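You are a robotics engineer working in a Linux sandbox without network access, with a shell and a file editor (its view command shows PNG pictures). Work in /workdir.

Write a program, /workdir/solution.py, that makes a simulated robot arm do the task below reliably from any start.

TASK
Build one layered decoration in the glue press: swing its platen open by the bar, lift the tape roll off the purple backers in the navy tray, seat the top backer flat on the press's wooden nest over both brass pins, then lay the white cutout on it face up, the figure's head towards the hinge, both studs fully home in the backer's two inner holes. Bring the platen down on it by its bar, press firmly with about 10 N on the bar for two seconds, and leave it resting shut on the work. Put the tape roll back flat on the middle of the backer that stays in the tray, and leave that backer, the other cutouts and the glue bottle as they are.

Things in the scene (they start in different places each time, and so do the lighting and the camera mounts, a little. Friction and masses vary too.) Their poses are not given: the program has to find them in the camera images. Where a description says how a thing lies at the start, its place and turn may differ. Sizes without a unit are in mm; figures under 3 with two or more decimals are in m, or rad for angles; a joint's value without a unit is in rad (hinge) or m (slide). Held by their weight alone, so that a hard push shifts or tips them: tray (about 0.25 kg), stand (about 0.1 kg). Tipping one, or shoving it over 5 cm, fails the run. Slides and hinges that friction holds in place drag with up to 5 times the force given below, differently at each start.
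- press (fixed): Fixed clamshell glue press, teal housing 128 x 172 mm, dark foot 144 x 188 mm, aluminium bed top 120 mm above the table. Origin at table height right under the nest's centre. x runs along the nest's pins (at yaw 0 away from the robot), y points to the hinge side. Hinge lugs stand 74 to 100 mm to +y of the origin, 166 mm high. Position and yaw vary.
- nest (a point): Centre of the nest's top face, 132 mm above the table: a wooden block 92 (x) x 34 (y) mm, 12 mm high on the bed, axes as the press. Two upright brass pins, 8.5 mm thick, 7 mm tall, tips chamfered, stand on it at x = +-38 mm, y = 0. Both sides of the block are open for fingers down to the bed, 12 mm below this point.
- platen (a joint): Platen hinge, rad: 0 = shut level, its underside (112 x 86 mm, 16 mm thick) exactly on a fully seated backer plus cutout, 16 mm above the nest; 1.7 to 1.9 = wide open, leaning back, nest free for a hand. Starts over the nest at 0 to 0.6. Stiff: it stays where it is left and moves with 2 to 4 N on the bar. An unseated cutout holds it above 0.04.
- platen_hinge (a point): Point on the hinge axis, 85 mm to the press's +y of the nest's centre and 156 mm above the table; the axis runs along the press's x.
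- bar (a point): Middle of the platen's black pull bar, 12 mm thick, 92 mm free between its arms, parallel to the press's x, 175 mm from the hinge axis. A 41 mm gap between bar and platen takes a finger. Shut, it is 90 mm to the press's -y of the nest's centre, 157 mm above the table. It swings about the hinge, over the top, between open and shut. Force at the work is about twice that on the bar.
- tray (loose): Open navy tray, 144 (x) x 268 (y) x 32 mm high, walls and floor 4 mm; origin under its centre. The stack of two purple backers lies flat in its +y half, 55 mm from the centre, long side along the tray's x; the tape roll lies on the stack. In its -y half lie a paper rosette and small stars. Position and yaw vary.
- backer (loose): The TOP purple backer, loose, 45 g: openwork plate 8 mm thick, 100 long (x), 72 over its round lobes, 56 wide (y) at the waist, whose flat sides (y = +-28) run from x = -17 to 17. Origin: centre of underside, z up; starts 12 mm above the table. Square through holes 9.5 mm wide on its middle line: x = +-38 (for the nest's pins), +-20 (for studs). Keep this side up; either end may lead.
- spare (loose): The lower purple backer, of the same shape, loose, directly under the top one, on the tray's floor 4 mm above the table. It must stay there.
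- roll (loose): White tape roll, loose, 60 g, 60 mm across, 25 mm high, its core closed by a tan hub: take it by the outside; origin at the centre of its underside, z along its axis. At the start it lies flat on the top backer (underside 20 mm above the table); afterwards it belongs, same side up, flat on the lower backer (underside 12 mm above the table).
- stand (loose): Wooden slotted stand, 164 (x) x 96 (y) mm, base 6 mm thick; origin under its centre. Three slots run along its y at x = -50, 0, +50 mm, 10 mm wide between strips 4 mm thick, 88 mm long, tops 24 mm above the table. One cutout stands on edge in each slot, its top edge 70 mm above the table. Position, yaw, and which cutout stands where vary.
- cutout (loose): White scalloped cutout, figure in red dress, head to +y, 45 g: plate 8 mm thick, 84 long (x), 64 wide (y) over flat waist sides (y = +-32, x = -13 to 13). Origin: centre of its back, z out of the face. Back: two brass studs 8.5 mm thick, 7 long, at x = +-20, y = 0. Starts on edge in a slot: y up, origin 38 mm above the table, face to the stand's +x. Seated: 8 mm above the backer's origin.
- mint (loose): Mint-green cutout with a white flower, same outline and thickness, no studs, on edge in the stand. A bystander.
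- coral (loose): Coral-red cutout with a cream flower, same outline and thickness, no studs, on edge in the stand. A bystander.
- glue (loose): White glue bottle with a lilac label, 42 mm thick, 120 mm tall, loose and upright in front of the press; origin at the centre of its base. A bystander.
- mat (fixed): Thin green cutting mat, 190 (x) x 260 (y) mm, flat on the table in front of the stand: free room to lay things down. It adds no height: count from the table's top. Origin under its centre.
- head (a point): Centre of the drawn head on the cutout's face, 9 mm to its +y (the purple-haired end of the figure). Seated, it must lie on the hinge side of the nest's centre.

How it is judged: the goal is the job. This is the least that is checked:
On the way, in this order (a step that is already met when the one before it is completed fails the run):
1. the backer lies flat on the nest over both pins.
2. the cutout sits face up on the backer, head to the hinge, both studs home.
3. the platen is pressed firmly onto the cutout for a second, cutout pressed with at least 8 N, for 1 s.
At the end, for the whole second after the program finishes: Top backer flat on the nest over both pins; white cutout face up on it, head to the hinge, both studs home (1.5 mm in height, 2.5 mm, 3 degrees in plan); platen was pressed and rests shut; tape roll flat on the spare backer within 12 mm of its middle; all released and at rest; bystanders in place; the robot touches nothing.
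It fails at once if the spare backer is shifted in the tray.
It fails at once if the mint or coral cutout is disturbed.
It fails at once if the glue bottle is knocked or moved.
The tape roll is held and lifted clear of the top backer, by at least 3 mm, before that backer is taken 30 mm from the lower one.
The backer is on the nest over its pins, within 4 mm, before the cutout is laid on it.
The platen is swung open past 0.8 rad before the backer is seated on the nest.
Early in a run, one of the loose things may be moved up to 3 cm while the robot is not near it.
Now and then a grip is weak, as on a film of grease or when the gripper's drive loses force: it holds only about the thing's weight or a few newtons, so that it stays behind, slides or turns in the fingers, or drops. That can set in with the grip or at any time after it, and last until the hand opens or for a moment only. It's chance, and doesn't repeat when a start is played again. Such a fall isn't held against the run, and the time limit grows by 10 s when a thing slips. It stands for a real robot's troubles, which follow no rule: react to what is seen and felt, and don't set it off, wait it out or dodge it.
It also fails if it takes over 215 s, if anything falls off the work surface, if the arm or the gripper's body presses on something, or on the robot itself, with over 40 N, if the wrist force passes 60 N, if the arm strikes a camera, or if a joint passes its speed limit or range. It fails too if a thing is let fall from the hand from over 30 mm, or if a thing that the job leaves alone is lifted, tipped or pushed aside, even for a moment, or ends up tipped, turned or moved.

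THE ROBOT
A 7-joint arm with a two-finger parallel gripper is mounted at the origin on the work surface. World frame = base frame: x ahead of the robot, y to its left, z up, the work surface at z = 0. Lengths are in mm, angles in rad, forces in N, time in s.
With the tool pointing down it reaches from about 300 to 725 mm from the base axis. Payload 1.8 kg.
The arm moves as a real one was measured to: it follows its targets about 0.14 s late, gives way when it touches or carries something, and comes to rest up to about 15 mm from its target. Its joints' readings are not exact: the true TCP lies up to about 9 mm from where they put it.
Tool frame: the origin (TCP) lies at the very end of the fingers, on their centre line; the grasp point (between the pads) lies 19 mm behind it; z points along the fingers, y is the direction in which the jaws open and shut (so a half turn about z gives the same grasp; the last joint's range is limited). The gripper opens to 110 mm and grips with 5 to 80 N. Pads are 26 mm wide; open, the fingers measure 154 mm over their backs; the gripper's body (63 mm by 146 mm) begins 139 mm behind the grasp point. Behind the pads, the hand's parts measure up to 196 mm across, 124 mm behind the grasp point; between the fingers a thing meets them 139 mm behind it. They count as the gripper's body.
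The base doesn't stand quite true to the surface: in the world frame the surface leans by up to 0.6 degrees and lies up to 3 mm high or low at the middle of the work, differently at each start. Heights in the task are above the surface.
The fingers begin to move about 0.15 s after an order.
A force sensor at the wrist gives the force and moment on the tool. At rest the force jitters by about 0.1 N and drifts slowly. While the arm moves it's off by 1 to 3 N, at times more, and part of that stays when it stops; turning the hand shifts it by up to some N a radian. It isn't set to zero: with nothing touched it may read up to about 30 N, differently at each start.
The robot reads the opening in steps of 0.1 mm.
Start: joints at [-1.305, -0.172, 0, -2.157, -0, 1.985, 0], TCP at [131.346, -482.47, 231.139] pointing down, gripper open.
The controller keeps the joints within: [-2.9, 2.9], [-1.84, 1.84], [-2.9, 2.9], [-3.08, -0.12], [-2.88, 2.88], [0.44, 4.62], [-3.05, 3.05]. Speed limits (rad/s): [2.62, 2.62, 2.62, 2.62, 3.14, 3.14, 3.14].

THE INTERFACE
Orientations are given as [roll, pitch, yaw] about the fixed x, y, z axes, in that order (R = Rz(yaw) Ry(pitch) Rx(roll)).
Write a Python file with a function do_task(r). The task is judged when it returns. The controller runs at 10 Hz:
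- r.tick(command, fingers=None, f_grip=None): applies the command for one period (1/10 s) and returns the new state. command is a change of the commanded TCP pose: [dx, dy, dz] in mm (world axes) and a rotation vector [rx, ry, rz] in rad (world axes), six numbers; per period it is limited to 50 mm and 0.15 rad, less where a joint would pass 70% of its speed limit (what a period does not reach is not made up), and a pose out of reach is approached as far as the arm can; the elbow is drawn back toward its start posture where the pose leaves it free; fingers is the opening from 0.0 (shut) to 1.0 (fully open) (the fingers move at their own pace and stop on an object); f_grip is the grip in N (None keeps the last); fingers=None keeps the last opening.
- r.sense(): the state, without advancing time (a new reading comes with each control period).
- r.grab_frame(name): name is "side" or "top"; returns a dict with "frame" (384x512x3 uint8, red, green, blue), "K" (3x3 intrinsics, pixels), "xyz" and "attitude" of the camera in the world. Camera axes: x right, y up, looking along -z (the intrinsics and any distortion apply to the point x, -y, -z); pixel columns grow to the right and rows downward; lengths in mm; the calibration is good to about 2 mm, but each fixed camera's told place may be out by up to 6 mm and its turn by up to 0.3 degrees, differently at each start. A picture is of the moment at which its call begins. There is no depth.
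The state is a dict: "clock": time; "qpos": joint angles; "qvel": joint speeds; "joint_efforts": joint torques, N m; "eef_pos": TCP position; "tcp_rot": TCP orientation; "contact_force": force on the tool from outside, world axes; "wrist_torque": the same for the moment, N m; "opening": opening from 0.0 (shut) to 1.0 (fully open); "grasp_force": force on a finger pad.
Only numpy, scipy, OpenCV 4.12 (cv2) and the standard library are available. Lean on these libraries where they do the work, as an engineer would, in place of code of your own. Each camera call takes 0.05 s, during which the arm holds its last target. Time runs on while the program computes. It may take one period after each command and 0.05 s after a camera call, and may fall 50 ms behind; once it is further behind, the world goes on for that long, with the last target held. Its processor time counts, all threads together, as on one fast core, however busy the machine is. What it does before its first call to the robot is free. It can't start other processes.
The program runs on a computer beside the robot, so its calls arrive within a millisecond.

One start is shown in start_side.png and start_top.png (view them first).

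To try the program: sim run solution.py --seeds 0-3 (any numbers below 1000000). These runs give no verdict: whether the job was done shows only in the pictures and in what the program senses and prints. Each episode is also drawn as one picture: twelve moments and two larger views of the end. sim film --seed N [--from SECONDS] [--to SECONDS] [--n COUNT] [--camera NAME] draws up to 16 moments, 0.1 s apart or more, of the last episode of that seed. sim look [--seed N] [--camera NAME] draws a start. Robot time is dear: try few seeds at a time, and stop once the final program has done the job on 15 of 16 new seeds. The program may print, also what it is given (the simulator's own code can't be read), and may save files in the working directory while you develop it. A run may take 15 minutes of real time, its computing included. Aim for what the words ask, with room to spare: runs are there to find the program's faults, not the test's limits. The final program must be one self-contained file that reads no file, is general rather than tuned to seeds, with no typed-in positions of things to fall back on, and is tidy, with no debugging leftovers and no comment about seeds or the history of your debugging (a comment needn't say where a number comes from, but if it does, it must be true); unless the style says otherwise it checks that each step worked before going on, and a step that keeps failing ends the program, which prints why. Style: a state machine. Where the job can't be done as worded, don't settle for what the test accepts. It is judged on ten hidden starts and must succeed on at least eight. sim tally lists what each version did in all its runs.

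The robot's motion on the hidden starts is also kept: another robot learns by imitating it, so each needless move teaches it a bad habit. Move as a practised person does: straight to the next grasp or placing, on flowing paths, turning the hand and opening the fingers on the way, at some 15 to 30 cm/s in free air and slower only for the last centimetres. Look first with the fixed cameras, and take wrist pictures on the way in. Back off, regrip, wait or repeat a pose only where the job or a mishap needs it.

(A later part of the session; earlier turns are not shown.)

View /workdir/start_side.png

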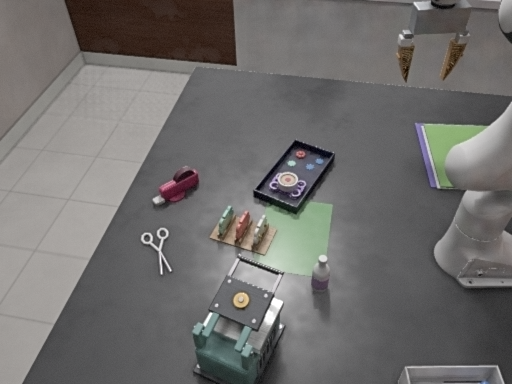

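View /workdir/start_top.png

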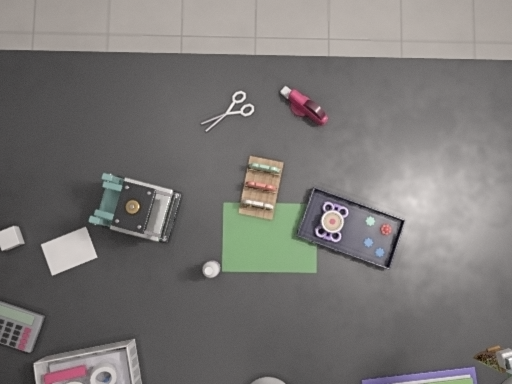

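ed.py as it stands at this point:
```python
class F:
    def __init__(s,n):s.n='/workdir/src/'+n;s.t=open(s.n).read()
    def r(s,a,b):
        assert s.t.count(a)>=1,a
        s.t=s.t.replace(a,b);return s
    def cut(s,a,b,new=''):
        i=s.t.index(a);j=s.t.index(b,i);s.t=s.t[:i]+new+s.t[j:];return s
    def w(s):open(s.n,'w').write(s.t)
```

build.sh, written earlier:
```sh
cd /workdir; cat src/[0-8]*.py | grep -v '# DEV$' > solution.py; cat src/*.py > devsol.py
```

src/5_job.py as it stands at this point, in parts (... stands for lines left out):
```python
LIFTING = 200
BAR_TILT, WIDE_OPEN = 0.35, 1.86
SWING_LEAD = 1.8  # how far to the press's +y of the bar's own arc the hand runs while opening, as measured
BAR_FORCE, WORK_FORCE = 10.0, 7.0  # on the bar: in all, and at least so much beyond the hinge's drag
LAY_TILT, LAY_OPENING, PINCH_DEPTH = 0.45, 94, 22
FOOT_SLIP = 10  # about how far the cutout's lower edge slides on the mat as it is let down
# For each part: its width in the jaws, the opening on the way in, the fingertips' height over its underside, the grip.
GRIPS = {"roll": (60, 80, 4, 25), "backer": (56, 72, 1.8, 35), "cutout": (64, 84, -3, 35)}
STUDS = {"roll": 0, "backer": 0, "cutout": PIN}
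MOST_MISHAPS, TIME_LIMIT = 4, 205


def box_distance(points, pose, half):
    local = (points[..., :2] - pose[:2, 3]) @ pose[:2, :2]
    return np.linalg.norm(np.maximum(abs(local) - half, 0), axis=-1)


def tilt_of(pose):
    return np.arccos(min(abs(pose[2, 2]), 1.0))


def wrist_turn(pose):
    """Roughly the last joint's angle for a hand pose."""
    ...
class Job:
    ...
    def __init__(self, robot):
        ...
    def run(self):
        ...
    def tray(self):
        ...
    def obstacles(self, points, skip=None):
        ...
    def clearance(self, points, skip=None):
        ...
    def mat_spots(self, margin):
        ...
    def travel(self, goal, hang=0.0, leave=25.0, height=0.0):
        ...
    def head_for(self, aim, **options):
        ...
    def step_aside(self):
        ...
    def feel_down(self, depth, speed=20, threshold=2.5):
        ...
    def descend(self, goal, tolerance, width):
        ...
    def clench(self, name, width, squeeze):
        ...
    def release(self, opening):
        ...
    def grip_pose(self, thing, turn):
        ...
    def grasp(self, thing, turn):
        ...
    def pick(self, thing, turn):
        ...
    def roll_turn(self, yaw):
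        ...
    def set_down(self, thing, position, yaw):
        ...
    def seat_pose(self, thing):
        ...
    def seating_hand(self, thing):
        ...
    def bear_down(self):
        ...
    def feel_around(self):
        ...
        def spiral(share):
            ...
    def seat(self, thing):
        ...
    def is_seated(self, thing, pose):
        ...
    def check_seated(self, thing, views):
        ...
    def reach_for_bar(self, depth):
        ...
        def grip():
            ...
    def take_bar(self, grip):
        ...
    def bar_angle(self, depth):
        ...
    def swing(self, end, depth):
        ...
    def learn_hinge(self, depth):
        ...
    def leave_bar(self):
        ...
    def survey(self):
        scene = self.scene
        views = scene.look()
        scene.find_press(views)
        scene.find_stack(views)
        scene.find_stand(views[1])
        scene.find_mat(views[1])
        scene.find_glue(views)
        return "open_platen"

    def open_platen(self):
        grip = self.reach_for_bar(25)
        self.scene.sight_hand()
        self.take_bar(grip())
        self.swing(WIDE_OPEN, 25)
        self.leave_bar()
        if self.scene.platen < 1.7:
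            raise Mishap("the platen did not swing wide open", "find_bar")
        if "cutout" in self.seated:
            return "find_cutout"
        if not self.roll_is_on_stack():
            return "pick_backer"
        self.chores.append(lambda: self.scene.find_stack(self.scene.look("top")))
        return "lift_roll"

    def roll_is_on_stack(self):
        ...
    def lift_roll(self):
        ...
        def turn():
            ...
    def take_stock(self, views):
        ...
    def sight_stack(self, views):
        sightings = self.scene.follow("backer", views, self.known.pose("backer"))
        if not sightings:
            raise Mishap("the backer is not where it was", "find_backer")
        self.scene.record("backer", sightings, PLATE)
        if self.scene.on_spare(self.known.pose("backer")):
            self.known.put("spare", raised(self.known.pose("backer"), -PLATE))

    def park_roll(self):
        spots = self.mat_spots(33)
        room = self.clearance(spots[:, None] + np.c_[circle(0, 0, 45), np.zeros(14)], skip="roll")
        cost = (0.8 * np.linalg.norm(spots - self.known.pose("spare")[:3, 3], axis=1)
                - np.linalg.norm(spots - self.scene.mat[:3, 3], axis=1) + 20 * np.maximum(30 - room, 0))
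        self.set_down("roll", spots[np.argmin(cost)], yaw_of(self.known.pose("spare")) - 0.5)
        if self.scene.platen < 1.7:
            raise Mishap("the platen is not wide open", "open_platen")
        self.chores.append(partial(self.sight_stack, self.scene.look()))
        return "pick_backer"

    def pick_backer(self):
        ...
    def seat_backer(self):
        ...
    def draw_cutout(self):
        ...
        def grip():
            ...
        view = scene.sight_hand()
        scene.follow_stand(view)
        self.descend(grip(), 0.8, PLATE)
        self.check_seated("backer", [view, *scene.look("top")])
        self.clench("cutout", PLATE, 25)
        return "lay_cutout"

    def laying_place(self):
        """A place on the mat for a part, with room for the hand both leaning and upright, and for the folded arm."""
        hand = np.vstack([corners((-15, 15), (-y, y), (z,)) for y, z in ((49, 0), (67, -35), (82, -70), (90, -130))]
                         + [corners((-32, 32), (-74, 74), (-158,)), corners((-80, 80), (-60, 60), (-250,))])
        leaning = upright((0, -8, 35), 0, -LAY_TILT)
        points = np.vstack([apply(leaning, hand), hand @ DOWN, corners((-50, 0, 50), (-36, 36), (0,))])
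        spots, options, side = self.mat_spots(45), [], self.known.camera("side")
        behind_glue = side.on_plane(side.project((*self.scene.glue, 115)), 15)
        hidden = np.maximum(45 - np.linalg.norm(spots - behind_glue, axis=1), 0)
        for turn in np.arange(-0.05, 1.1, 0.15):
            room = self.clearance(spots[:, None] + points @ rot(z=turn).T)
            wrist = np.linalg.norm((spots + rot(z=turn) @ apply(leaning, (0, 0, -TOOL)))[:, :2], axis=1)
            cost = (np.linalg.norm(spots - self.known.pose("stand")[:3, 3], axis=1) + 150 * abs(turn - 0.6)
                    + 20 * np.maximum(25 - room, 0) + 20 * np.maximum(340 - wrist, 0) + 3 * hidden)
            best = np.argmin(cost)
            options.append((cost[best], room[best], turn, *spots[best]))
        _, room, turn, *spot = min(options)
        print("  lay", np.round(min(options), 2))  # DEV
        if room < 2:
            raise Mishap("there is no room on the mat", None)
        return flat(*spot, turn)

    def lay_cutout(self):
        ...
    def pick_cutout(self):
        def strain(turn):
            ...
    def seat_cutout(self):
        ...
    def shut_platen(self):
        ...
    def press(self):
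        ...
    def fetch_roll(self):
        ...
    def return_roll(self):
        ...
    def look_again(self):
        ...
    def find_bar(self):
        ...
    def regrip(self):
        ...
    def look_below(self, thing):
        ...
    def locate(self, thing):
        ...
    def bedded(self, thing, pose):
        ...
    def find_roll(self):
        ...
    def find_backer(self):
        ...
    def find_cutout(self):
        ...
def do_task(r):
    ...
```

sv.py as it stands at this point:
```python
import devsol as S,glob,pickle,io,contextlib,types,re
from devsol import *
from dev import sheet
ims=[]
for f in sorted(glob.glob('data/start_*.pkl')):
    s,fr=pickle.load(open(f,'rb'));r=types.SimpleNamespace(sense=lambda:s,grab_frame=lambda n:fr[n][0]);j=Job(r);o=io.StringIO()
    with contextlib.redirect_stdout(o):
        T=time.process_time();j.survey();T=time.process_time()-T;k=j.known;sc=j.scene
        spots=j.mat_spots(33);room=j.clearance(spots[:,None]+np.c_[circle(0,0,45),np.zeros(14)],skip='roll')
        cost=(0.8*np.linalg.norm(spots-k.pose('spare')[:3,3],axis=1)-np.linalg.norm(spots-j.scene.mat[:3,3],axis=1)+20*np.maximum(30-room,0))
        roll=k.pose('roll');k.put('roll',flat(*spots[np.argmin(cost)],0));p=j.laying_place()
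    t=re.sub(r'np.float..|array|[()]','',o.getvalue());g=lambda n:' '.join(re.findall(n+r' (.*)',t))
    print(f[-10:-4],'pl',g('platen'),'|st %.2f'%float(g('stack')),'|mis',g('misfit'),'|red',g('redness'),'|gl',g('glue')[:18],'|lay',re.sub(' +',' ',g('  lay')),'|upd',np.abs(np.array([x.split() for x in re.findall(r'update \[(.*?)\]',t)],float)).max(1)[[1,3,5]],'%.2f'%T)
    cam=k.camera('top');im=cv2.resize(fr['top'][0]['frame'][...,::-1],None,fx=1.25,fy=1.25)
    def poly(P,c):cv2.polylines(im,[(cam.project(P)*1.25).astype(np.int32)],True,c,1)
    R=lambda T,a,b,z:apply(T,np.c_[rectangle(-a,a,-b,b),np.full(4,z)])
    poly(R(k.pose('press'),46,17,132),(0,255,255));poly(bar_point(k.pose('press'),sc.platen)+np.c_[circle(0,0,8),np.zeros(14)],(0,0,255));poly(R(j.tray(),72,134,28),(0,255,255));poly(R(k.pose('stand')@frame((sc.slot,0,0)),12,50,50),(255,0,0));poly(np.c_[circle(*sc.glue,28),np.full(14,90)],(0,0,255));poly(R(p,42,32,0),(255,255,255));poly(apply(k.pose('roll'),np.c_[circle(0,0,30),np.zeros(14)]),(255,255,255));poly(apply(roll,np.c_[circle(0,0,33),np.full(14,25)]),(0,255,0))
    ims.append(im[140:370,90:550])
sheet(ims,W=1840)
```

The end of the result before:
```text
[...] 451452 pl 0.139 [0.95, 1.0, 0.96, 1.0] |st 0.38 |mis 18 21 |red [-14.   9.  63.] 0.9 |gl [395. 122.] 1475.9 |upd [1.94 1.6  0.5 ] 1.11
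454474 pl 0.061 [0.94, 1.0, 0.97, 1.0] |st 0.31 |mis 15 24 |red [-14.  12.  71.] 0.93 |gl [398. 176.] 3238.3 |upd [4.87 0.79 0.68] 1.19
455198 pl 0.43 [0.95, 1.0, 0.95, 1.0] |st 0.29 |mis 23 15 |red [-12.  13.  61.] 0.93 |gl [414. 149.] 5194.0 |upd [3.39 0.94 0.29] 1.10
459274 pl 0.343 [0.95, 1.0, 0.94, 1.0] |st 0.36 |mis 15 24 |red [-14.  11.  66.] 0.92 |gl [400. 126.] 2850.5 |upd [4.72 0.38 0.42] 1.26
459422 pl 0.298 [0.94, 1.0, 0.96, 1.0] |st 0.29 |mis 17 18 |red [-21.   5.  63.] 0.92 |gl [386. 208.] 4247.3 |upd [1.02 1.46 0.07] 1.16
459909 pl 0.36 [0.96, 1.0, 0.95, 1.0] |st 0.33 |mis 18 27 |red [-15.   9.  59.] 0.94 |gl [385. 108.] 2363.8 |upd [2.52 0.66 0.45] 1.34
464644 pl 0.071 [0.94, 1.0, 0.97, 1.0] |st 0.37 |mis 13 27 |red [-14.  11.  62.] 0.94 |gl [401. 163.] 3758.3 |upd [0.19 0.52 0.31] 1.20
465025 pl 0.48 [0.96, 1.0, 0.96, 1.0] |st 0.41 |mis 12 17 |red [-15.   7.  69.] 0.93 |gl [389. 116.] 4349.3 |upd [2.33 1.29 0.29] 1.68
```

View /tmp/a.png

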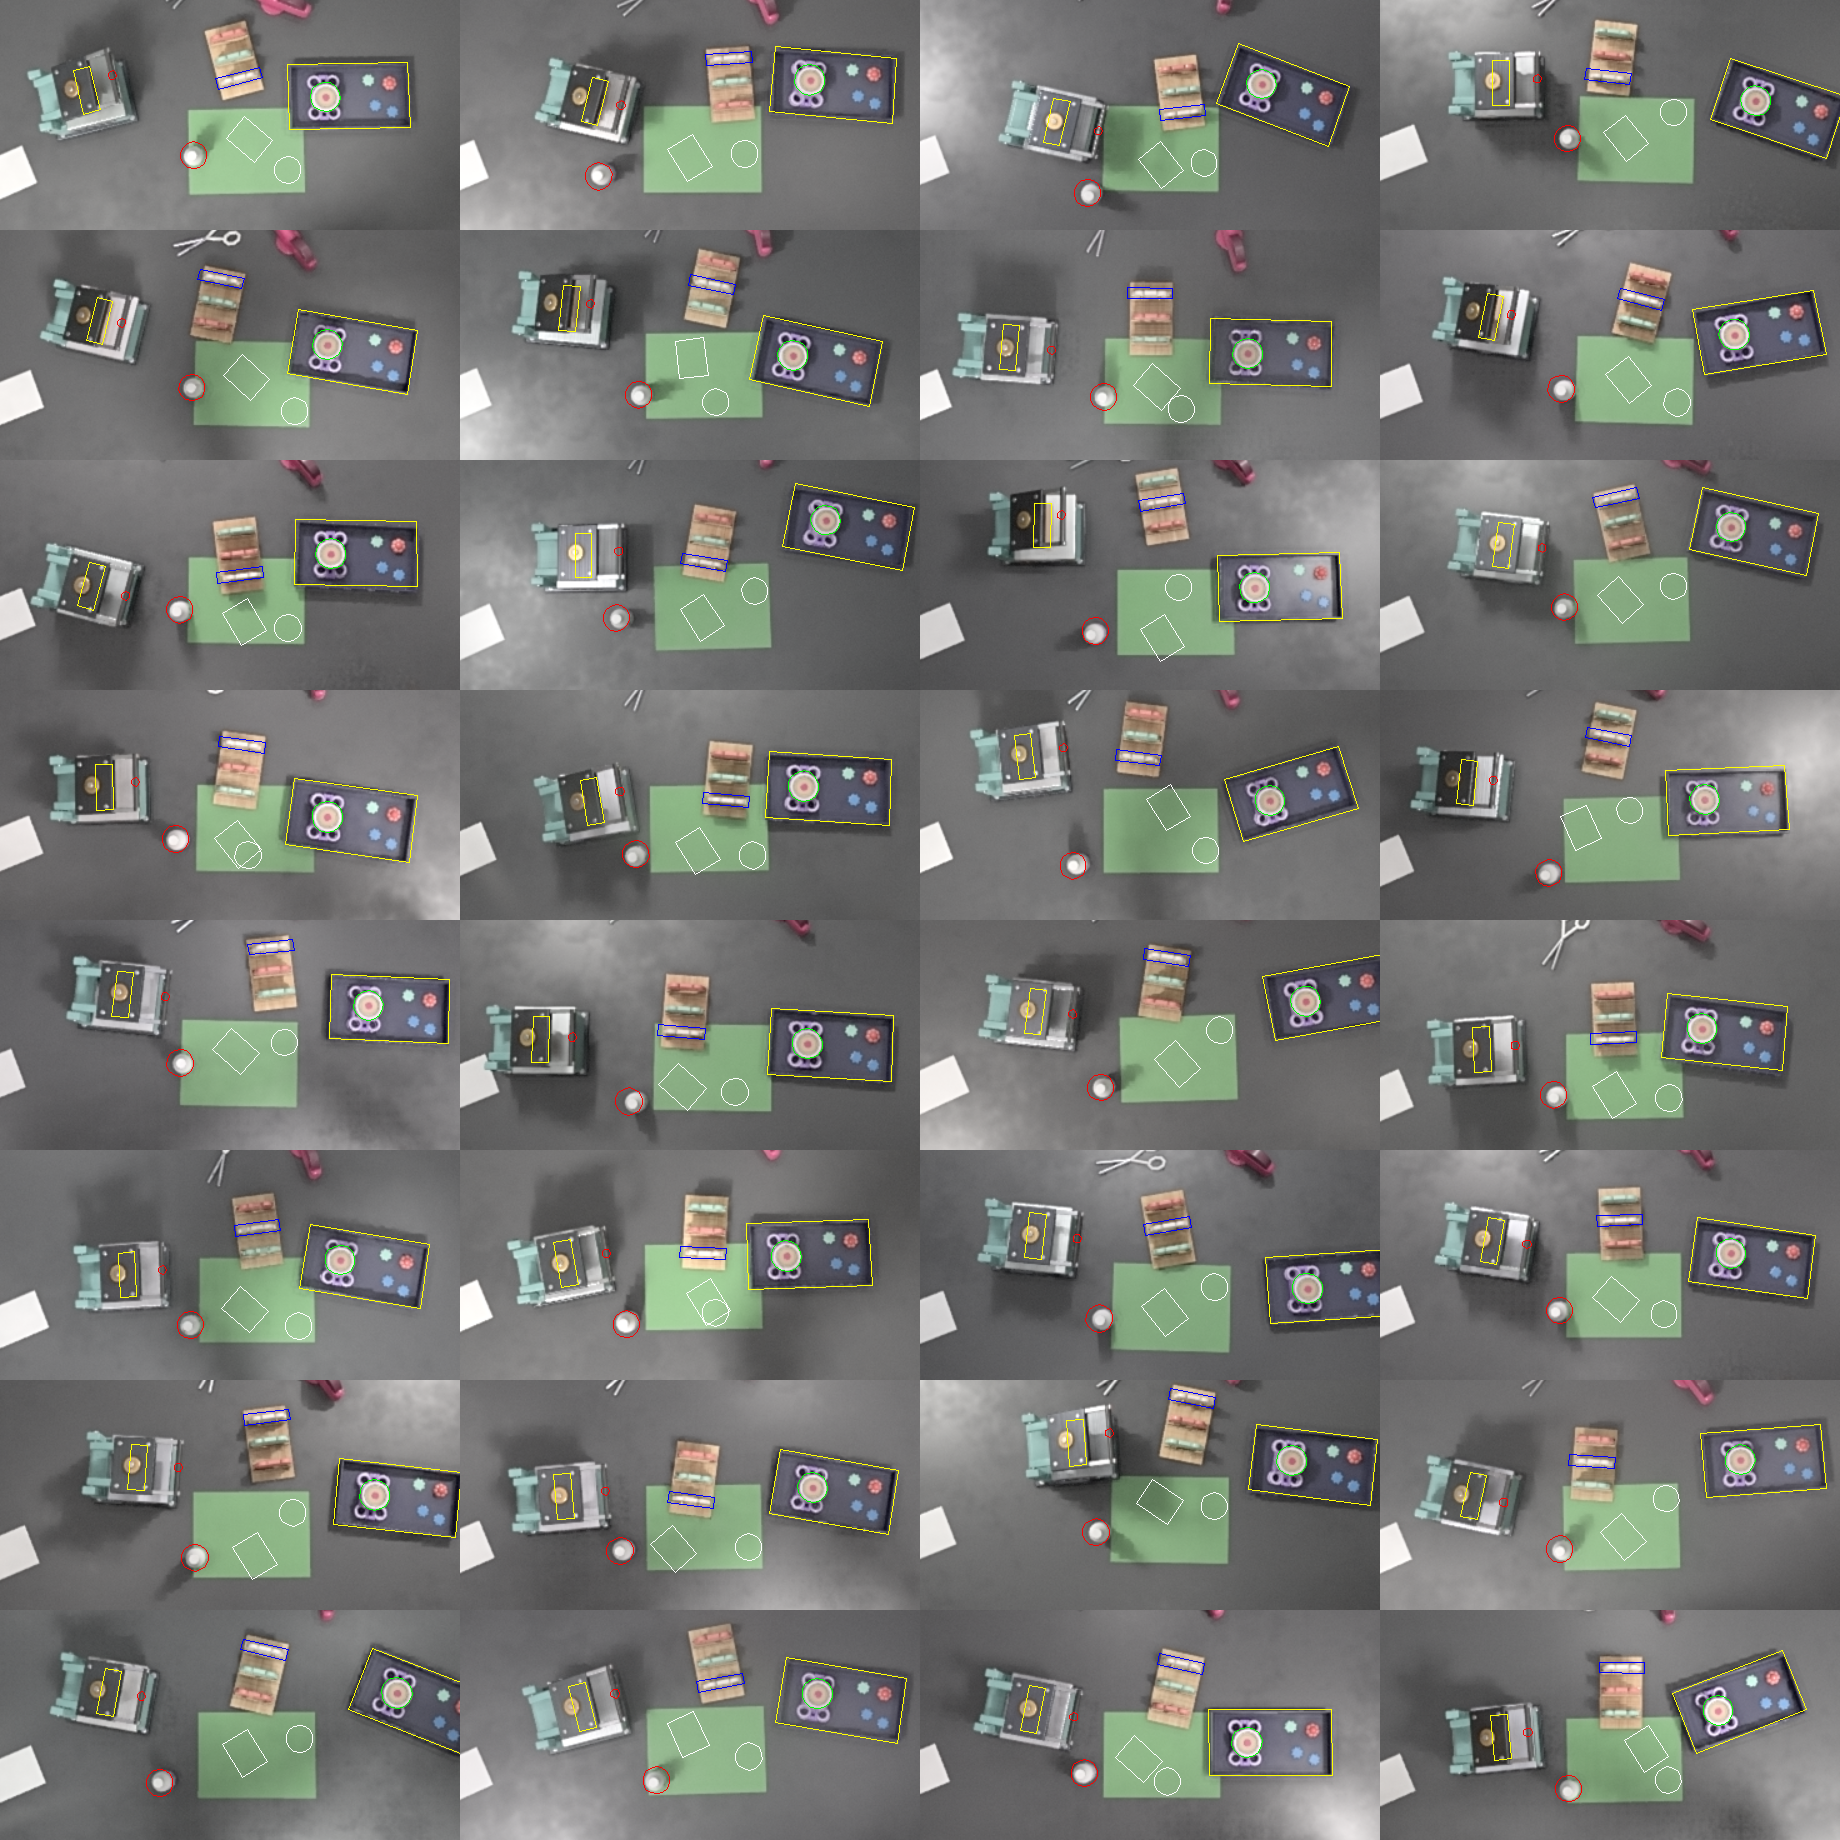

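```bash
cd /workdir && cat > e1.py <<'E'
from ed import F
f=F('5_job.py')
f.cut("    def laying_place","        behind_glue",'''    def laying_place(self, skip=None):
        """A place on the mat for a part, with room for the hand both leaning and upright, and for the folded arm."""
        spots, options, side = self.mat_spots(45), [], self.known.camera("side")
''')
f.r("self.clearance(spots[:, None] + points @ rot(z=turn).T)","self.clearance(spots[:, None] + LAYING_ROOM @ rot(z=turn).T, skip)").r("apply(leaning, (0, 0, -TOOL))","apply(LEANING, (0, 0, -TOOL))")
f.r("MOST_MISHAPS, TIME_LIMIT = 4, 205\n",'''MOST_MISHAPS, TIME_LIMIT = 4, 205

# Points on the open hand, its pose while it lets the cutout down, and the room that this and the regrip take up.
OPEN_HAND = np.vstack([corners((-15, 15), (-y, y), (z,)) for y, z in ((49, 0), (67, -35), (82, -70), (90, -130))]
                      + [corners((-32, 32), (-74, 74), (-158,)), corners((-80, 80), (-60, 60), (-250,))])
LEANING = upright((0, -8, 35), 0, -LAY_TILT)
LAYING_ROOM = np.vstack([apply(LEANING, OPEN_HAND), OPEN_HAND @ DOWN, corners((-46, -15, 15, 46), (-48, -8, 32), (0,))])
''')
f.cut("    def park_roll","        if self.scene.platen < 1.7:\n            raise Mishap(\"the platen is not",'''    def parking_spot(self):
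        """A spot on the mat near the tray that leaves room for laying the cutout."""
        spots, needed = self.mat_spots(30), apply(self.laying_place(skip="roll"), LAYING_ROOM[LAYING_ROOM[:, 2] < 45])
        room = self.clearance(spots[:, None] + np.c_[circle(0, 0, 45), np.zeros(14)], skip="roll")
        spared = np.linalg.norm(spots[:, None, :2] - needed[:, :2], axis=-1).min(1) - 30
        cost = (np.linalg.norm(spots - self.known.pose("spare")[:3, 3], axis=1)
                + 20 * np.maximum(20 - room, 0) + 10 * np.maximum(28 - spared, 0))
        print("  park", room[np.argmin(cost)].round(), spared[np.argmin(cost)].round())  # DEV
        return spots[np.argmin(cost)]

    def park_roll(self):
        self.set_down("roll", self.parking_spot(), yaw_of(self.known.pose("spare")) - 0.5)
''')
f.r('''        scene.find_press(views)
''','''        scene.find_press(views)
        for view in views:
            view.camera = self.known.camera(view.name)
''')
f.w()
E
python3 e1.py; sh build.sh; python3 - <<'E'
t=open('/workdir/sv.py').read()
i=t.index("        spots=j.mat");j=t.index("        roll=k.pose")
t=t[:i]+t[j:].replace("*spots[np.argmin(cost)]","*j.parking_spot()")
t=t.replace("'|lay',","'|park',g('  park'),'|lay',")
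open('/workdir/sv.py','w').write(t)
E
python3 sv.py | sed 's/ pl .*|park/ park/'
```

View /tmp/a.png

```text
129902 park 57.0 15.0 |lay [228.41 25.08 0.55 429.66 -4.4 0. ] [243.05 29.06 1. 467.12 7.86 0. ] |upd [2.62 0.36 0.3 ] 1.16
615040 park 21.0 35.0 |lay [178.51 25.81 0.55 419.77 -81.58 0. ] [178.51 25.81 0.55 419.77 -81.58 0. ] |upd [3.15 1.07 0.1 ] 1.03
326273 park 21.0 55.0 |lay [176.64 25.35 0.55 414.75 -69.54 0. ] [176.64 25.35 0.55 414.75 -69.54 0. ] |upd [2.06 0.93 0.44] 0.90
878145 park 52.0 28.0 |lay [172.65 26.16 0.55 496.4 -37.92 0. ] [172.65 26.16 0.55 496.4 -37.92 0. ] |upd [2.28 0.94 0.47] 0.91
845145 park 32.0 24.0 |lay [222.75 25.99 0.55 417.56 14.57 0. ] [226.91 25.7 0.7 430.06 14.58 0. ] |upd [1.61 1.24 0.42] 1.05
397920 park 31.0 32.0 |lay [220.49 25.08 0.85 456.97 -9.8 0. ] [220.49 25.08 0.85 456.97 -9.8 0. ] |upd [0.4  0.82 0.37] 1.09
702212 park 0.0 54.0 |lay [199.76 25.29 0.55 396.17 -1.17 0. ] [199.76 25.29 0.55 396.17 -1.17 0. ] |upd [1.84 0.92 0.49] 1.06
251046 park 25.0 39.0 |lay [172.76 26.99 0.55 459.22 -49.49 0. ] [172.76 26.99 0.55 459.22 -49.49 0. ] |upd [1.62 0.64 0.2 ] 0.95
421146 park 0.0 36.0 |lay [193.4 30.31 0.4 394.47 -34.78 0. ] [193.4 30.31 0.4 394.47 -34.78 0. ] |upd [3.   1.46 0.22] 1.09
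424166 park 25.0 38.0 |lay [169.25 29.47 0.55 447.93 -74.02 0. ] [169.25 29.47 0.55 447.93 -74.02 0. ] |upd [1.94 1.15 0.43] 1.24
427082 park 22.0 32.0 |lay [195.97 28.52 0.55 492.33 10.18 0. ] [195.97 28.52 0.55 492.33 10.18 0. ] |upd [7.55 1.38 0.08] 1.12
427473 park 125.0 29.0 |lay [173.85 27.97 0.55 467.32 -54.23 0. ] [173.85 27.97 0.55 467.32 -54.23 0. ] |upd [2.6  1.66 0.56] 1.14
427586 park 0.0 54.0 |lay [185.09 28.41 0.55 396.22 37.49 0. ] [185.09 28.41 0.55 396.22 37.49 0. ] |upd [0.71 1.46 0.37] 1.15
431188 park 16.0 80.0 |lay [255.51 27.85 -0.05 396.2 -48.89 0. ] [255.51 27.85 -0.05 396.2 -48.89 0. ] |upd [1.1  0.48 0.18] 1.10
432621 park 28.0 27.0 |lay [175.09 27.42 0.55 496.56 -13.91 0. ] [175.09 27.22 0.55 496.56 -13.91 0. ] |upd [5.74 1.46 0.31] 1.15
434370 park 20.0 68.0 |lay [186.95 26.24 0.55 497.57 -11.12 0. ] [186.95 26.24 0.55 497.57 -11.12 0. ] |upd [4.02 0.12 0.03] 1.37
434913 park 30.0 37.0 |lay [186.76 34.39 0.55 467.97 -75.99 0. ] [186.76 34.39 0.55 467.97 -75.99 0. ] |upd [6.33 0.57 0.33] 1.13
436931 park 14.0 31.0 |lay [169.63 26.35 0.55 434.94 -21.14 0. ] [169.63 26.35 0.55 434.94 -21.14 0. ] |upd [4.84 0.71 0.28] 1.26
437353 park 99.0 29.0 |lay [171.66 29.86 0.55 470.04 -49.11 0. ] [171.66 28.97 0.55 470.04 -49.11 0. ] |upd [1.85 0.79 0.12] 1.22
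438332 park 34.0 31.0 |lay [189.77 25.58 0.55 393.66 23.88 0. ] [189.77 25.58 0.55 393.66 23.88 0. ] |upd [4.11 1.36 0.85] 1.27
439077 park 37.0 19.0 |lay [196.41 25.08 0.7 425. -0.53 0. ] [247.75 25.08 0.85 425.06 23.76 0. ] |upd [1.79 0.57 0.46] 1.13
439643 park 20.0 26.0 |lay [214.49 23.18 0.55 393.32 10.21 0. ] [214.49 23.18 0.55 393.32 10.21 0. ] |upd [1.84 0.36 0.19] 1.26
441605 park 73.0 24.0 |lay [170.41 26.87 0.55 473.8 -61.53 0. ] [183.44 24.35 0.55 473.8 -61.53 0. ] |upd [1.76 1.36 0.2 ] 1.08
447898 park 18.0 25.0 |lay [180.13 26.78 0.55 448.52 -48.68 0. ] [183.99 24.81 0.55 448.52 -48.68 0. ] |upd [4.7  1.26 0.23] 1.12
451452 park 67.0 25.0 |lay [176.95 25.23 0.55 479.33 -68.97 0. ] [176.95 25.23 0.55 479.33 -68.97 0. ] |upd [1.94 1.6  0.48] 1.03
454474 park 20.0 39.0 |lay [178.44 24.31 0.55 420.48 -63.18 0. ] [178.44 24.31 0.55 420.48 -63.18 0. ] |upd [4.87 0.84 0.24] 0.95
455198 park 97.0 25.0 |lay [184.99 28.82 0.55 481.15 -76.18 0. ] [184.99 25.42 0.55 481.15 -76.18 0. ] |upd [3.39 1.   0.24] 1.05
459274 park 90.0 29.0 |lay [161.16 29.33 0.55 494.43 -66.39 0. ] [161.16 29.33 0.55 494.43 -66.39 0. ] |upd [4.72 0.35 0.41] 1.31
459422 park 22.0 28.0 |lay [171.76 25.82 0.7 484.09 -75.85 0. ] [171.76 25.82 0.7 484.09 -75.85 0. ] |upd [1.02 1.45 0.08] 1.18
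459909 park 31.0 38.0 |lay [190.68 25.6 0.55 455.59 -58.72 0. ] [190.68 25.6 0.55 455.59 -58.72 0. ] |upd [2.52 0.61 0.46] 1.19
464644 park 24.0 30.0 |lay [185.12 24.79 0.55 416.01 2.46 0. ] [185.12 24.79 0.55 416.01 2.46 0. ] |upd [0.19 0.51 0.28] 1.32
465025 park 25.0 22.0 |lay [185.24 27.87 0.55 434.72 -66.25 0. ] [231.17 25.08 0.4 409.72 -66.07 0. ] |upd [2.33 1.29 0.27] 1.47
```

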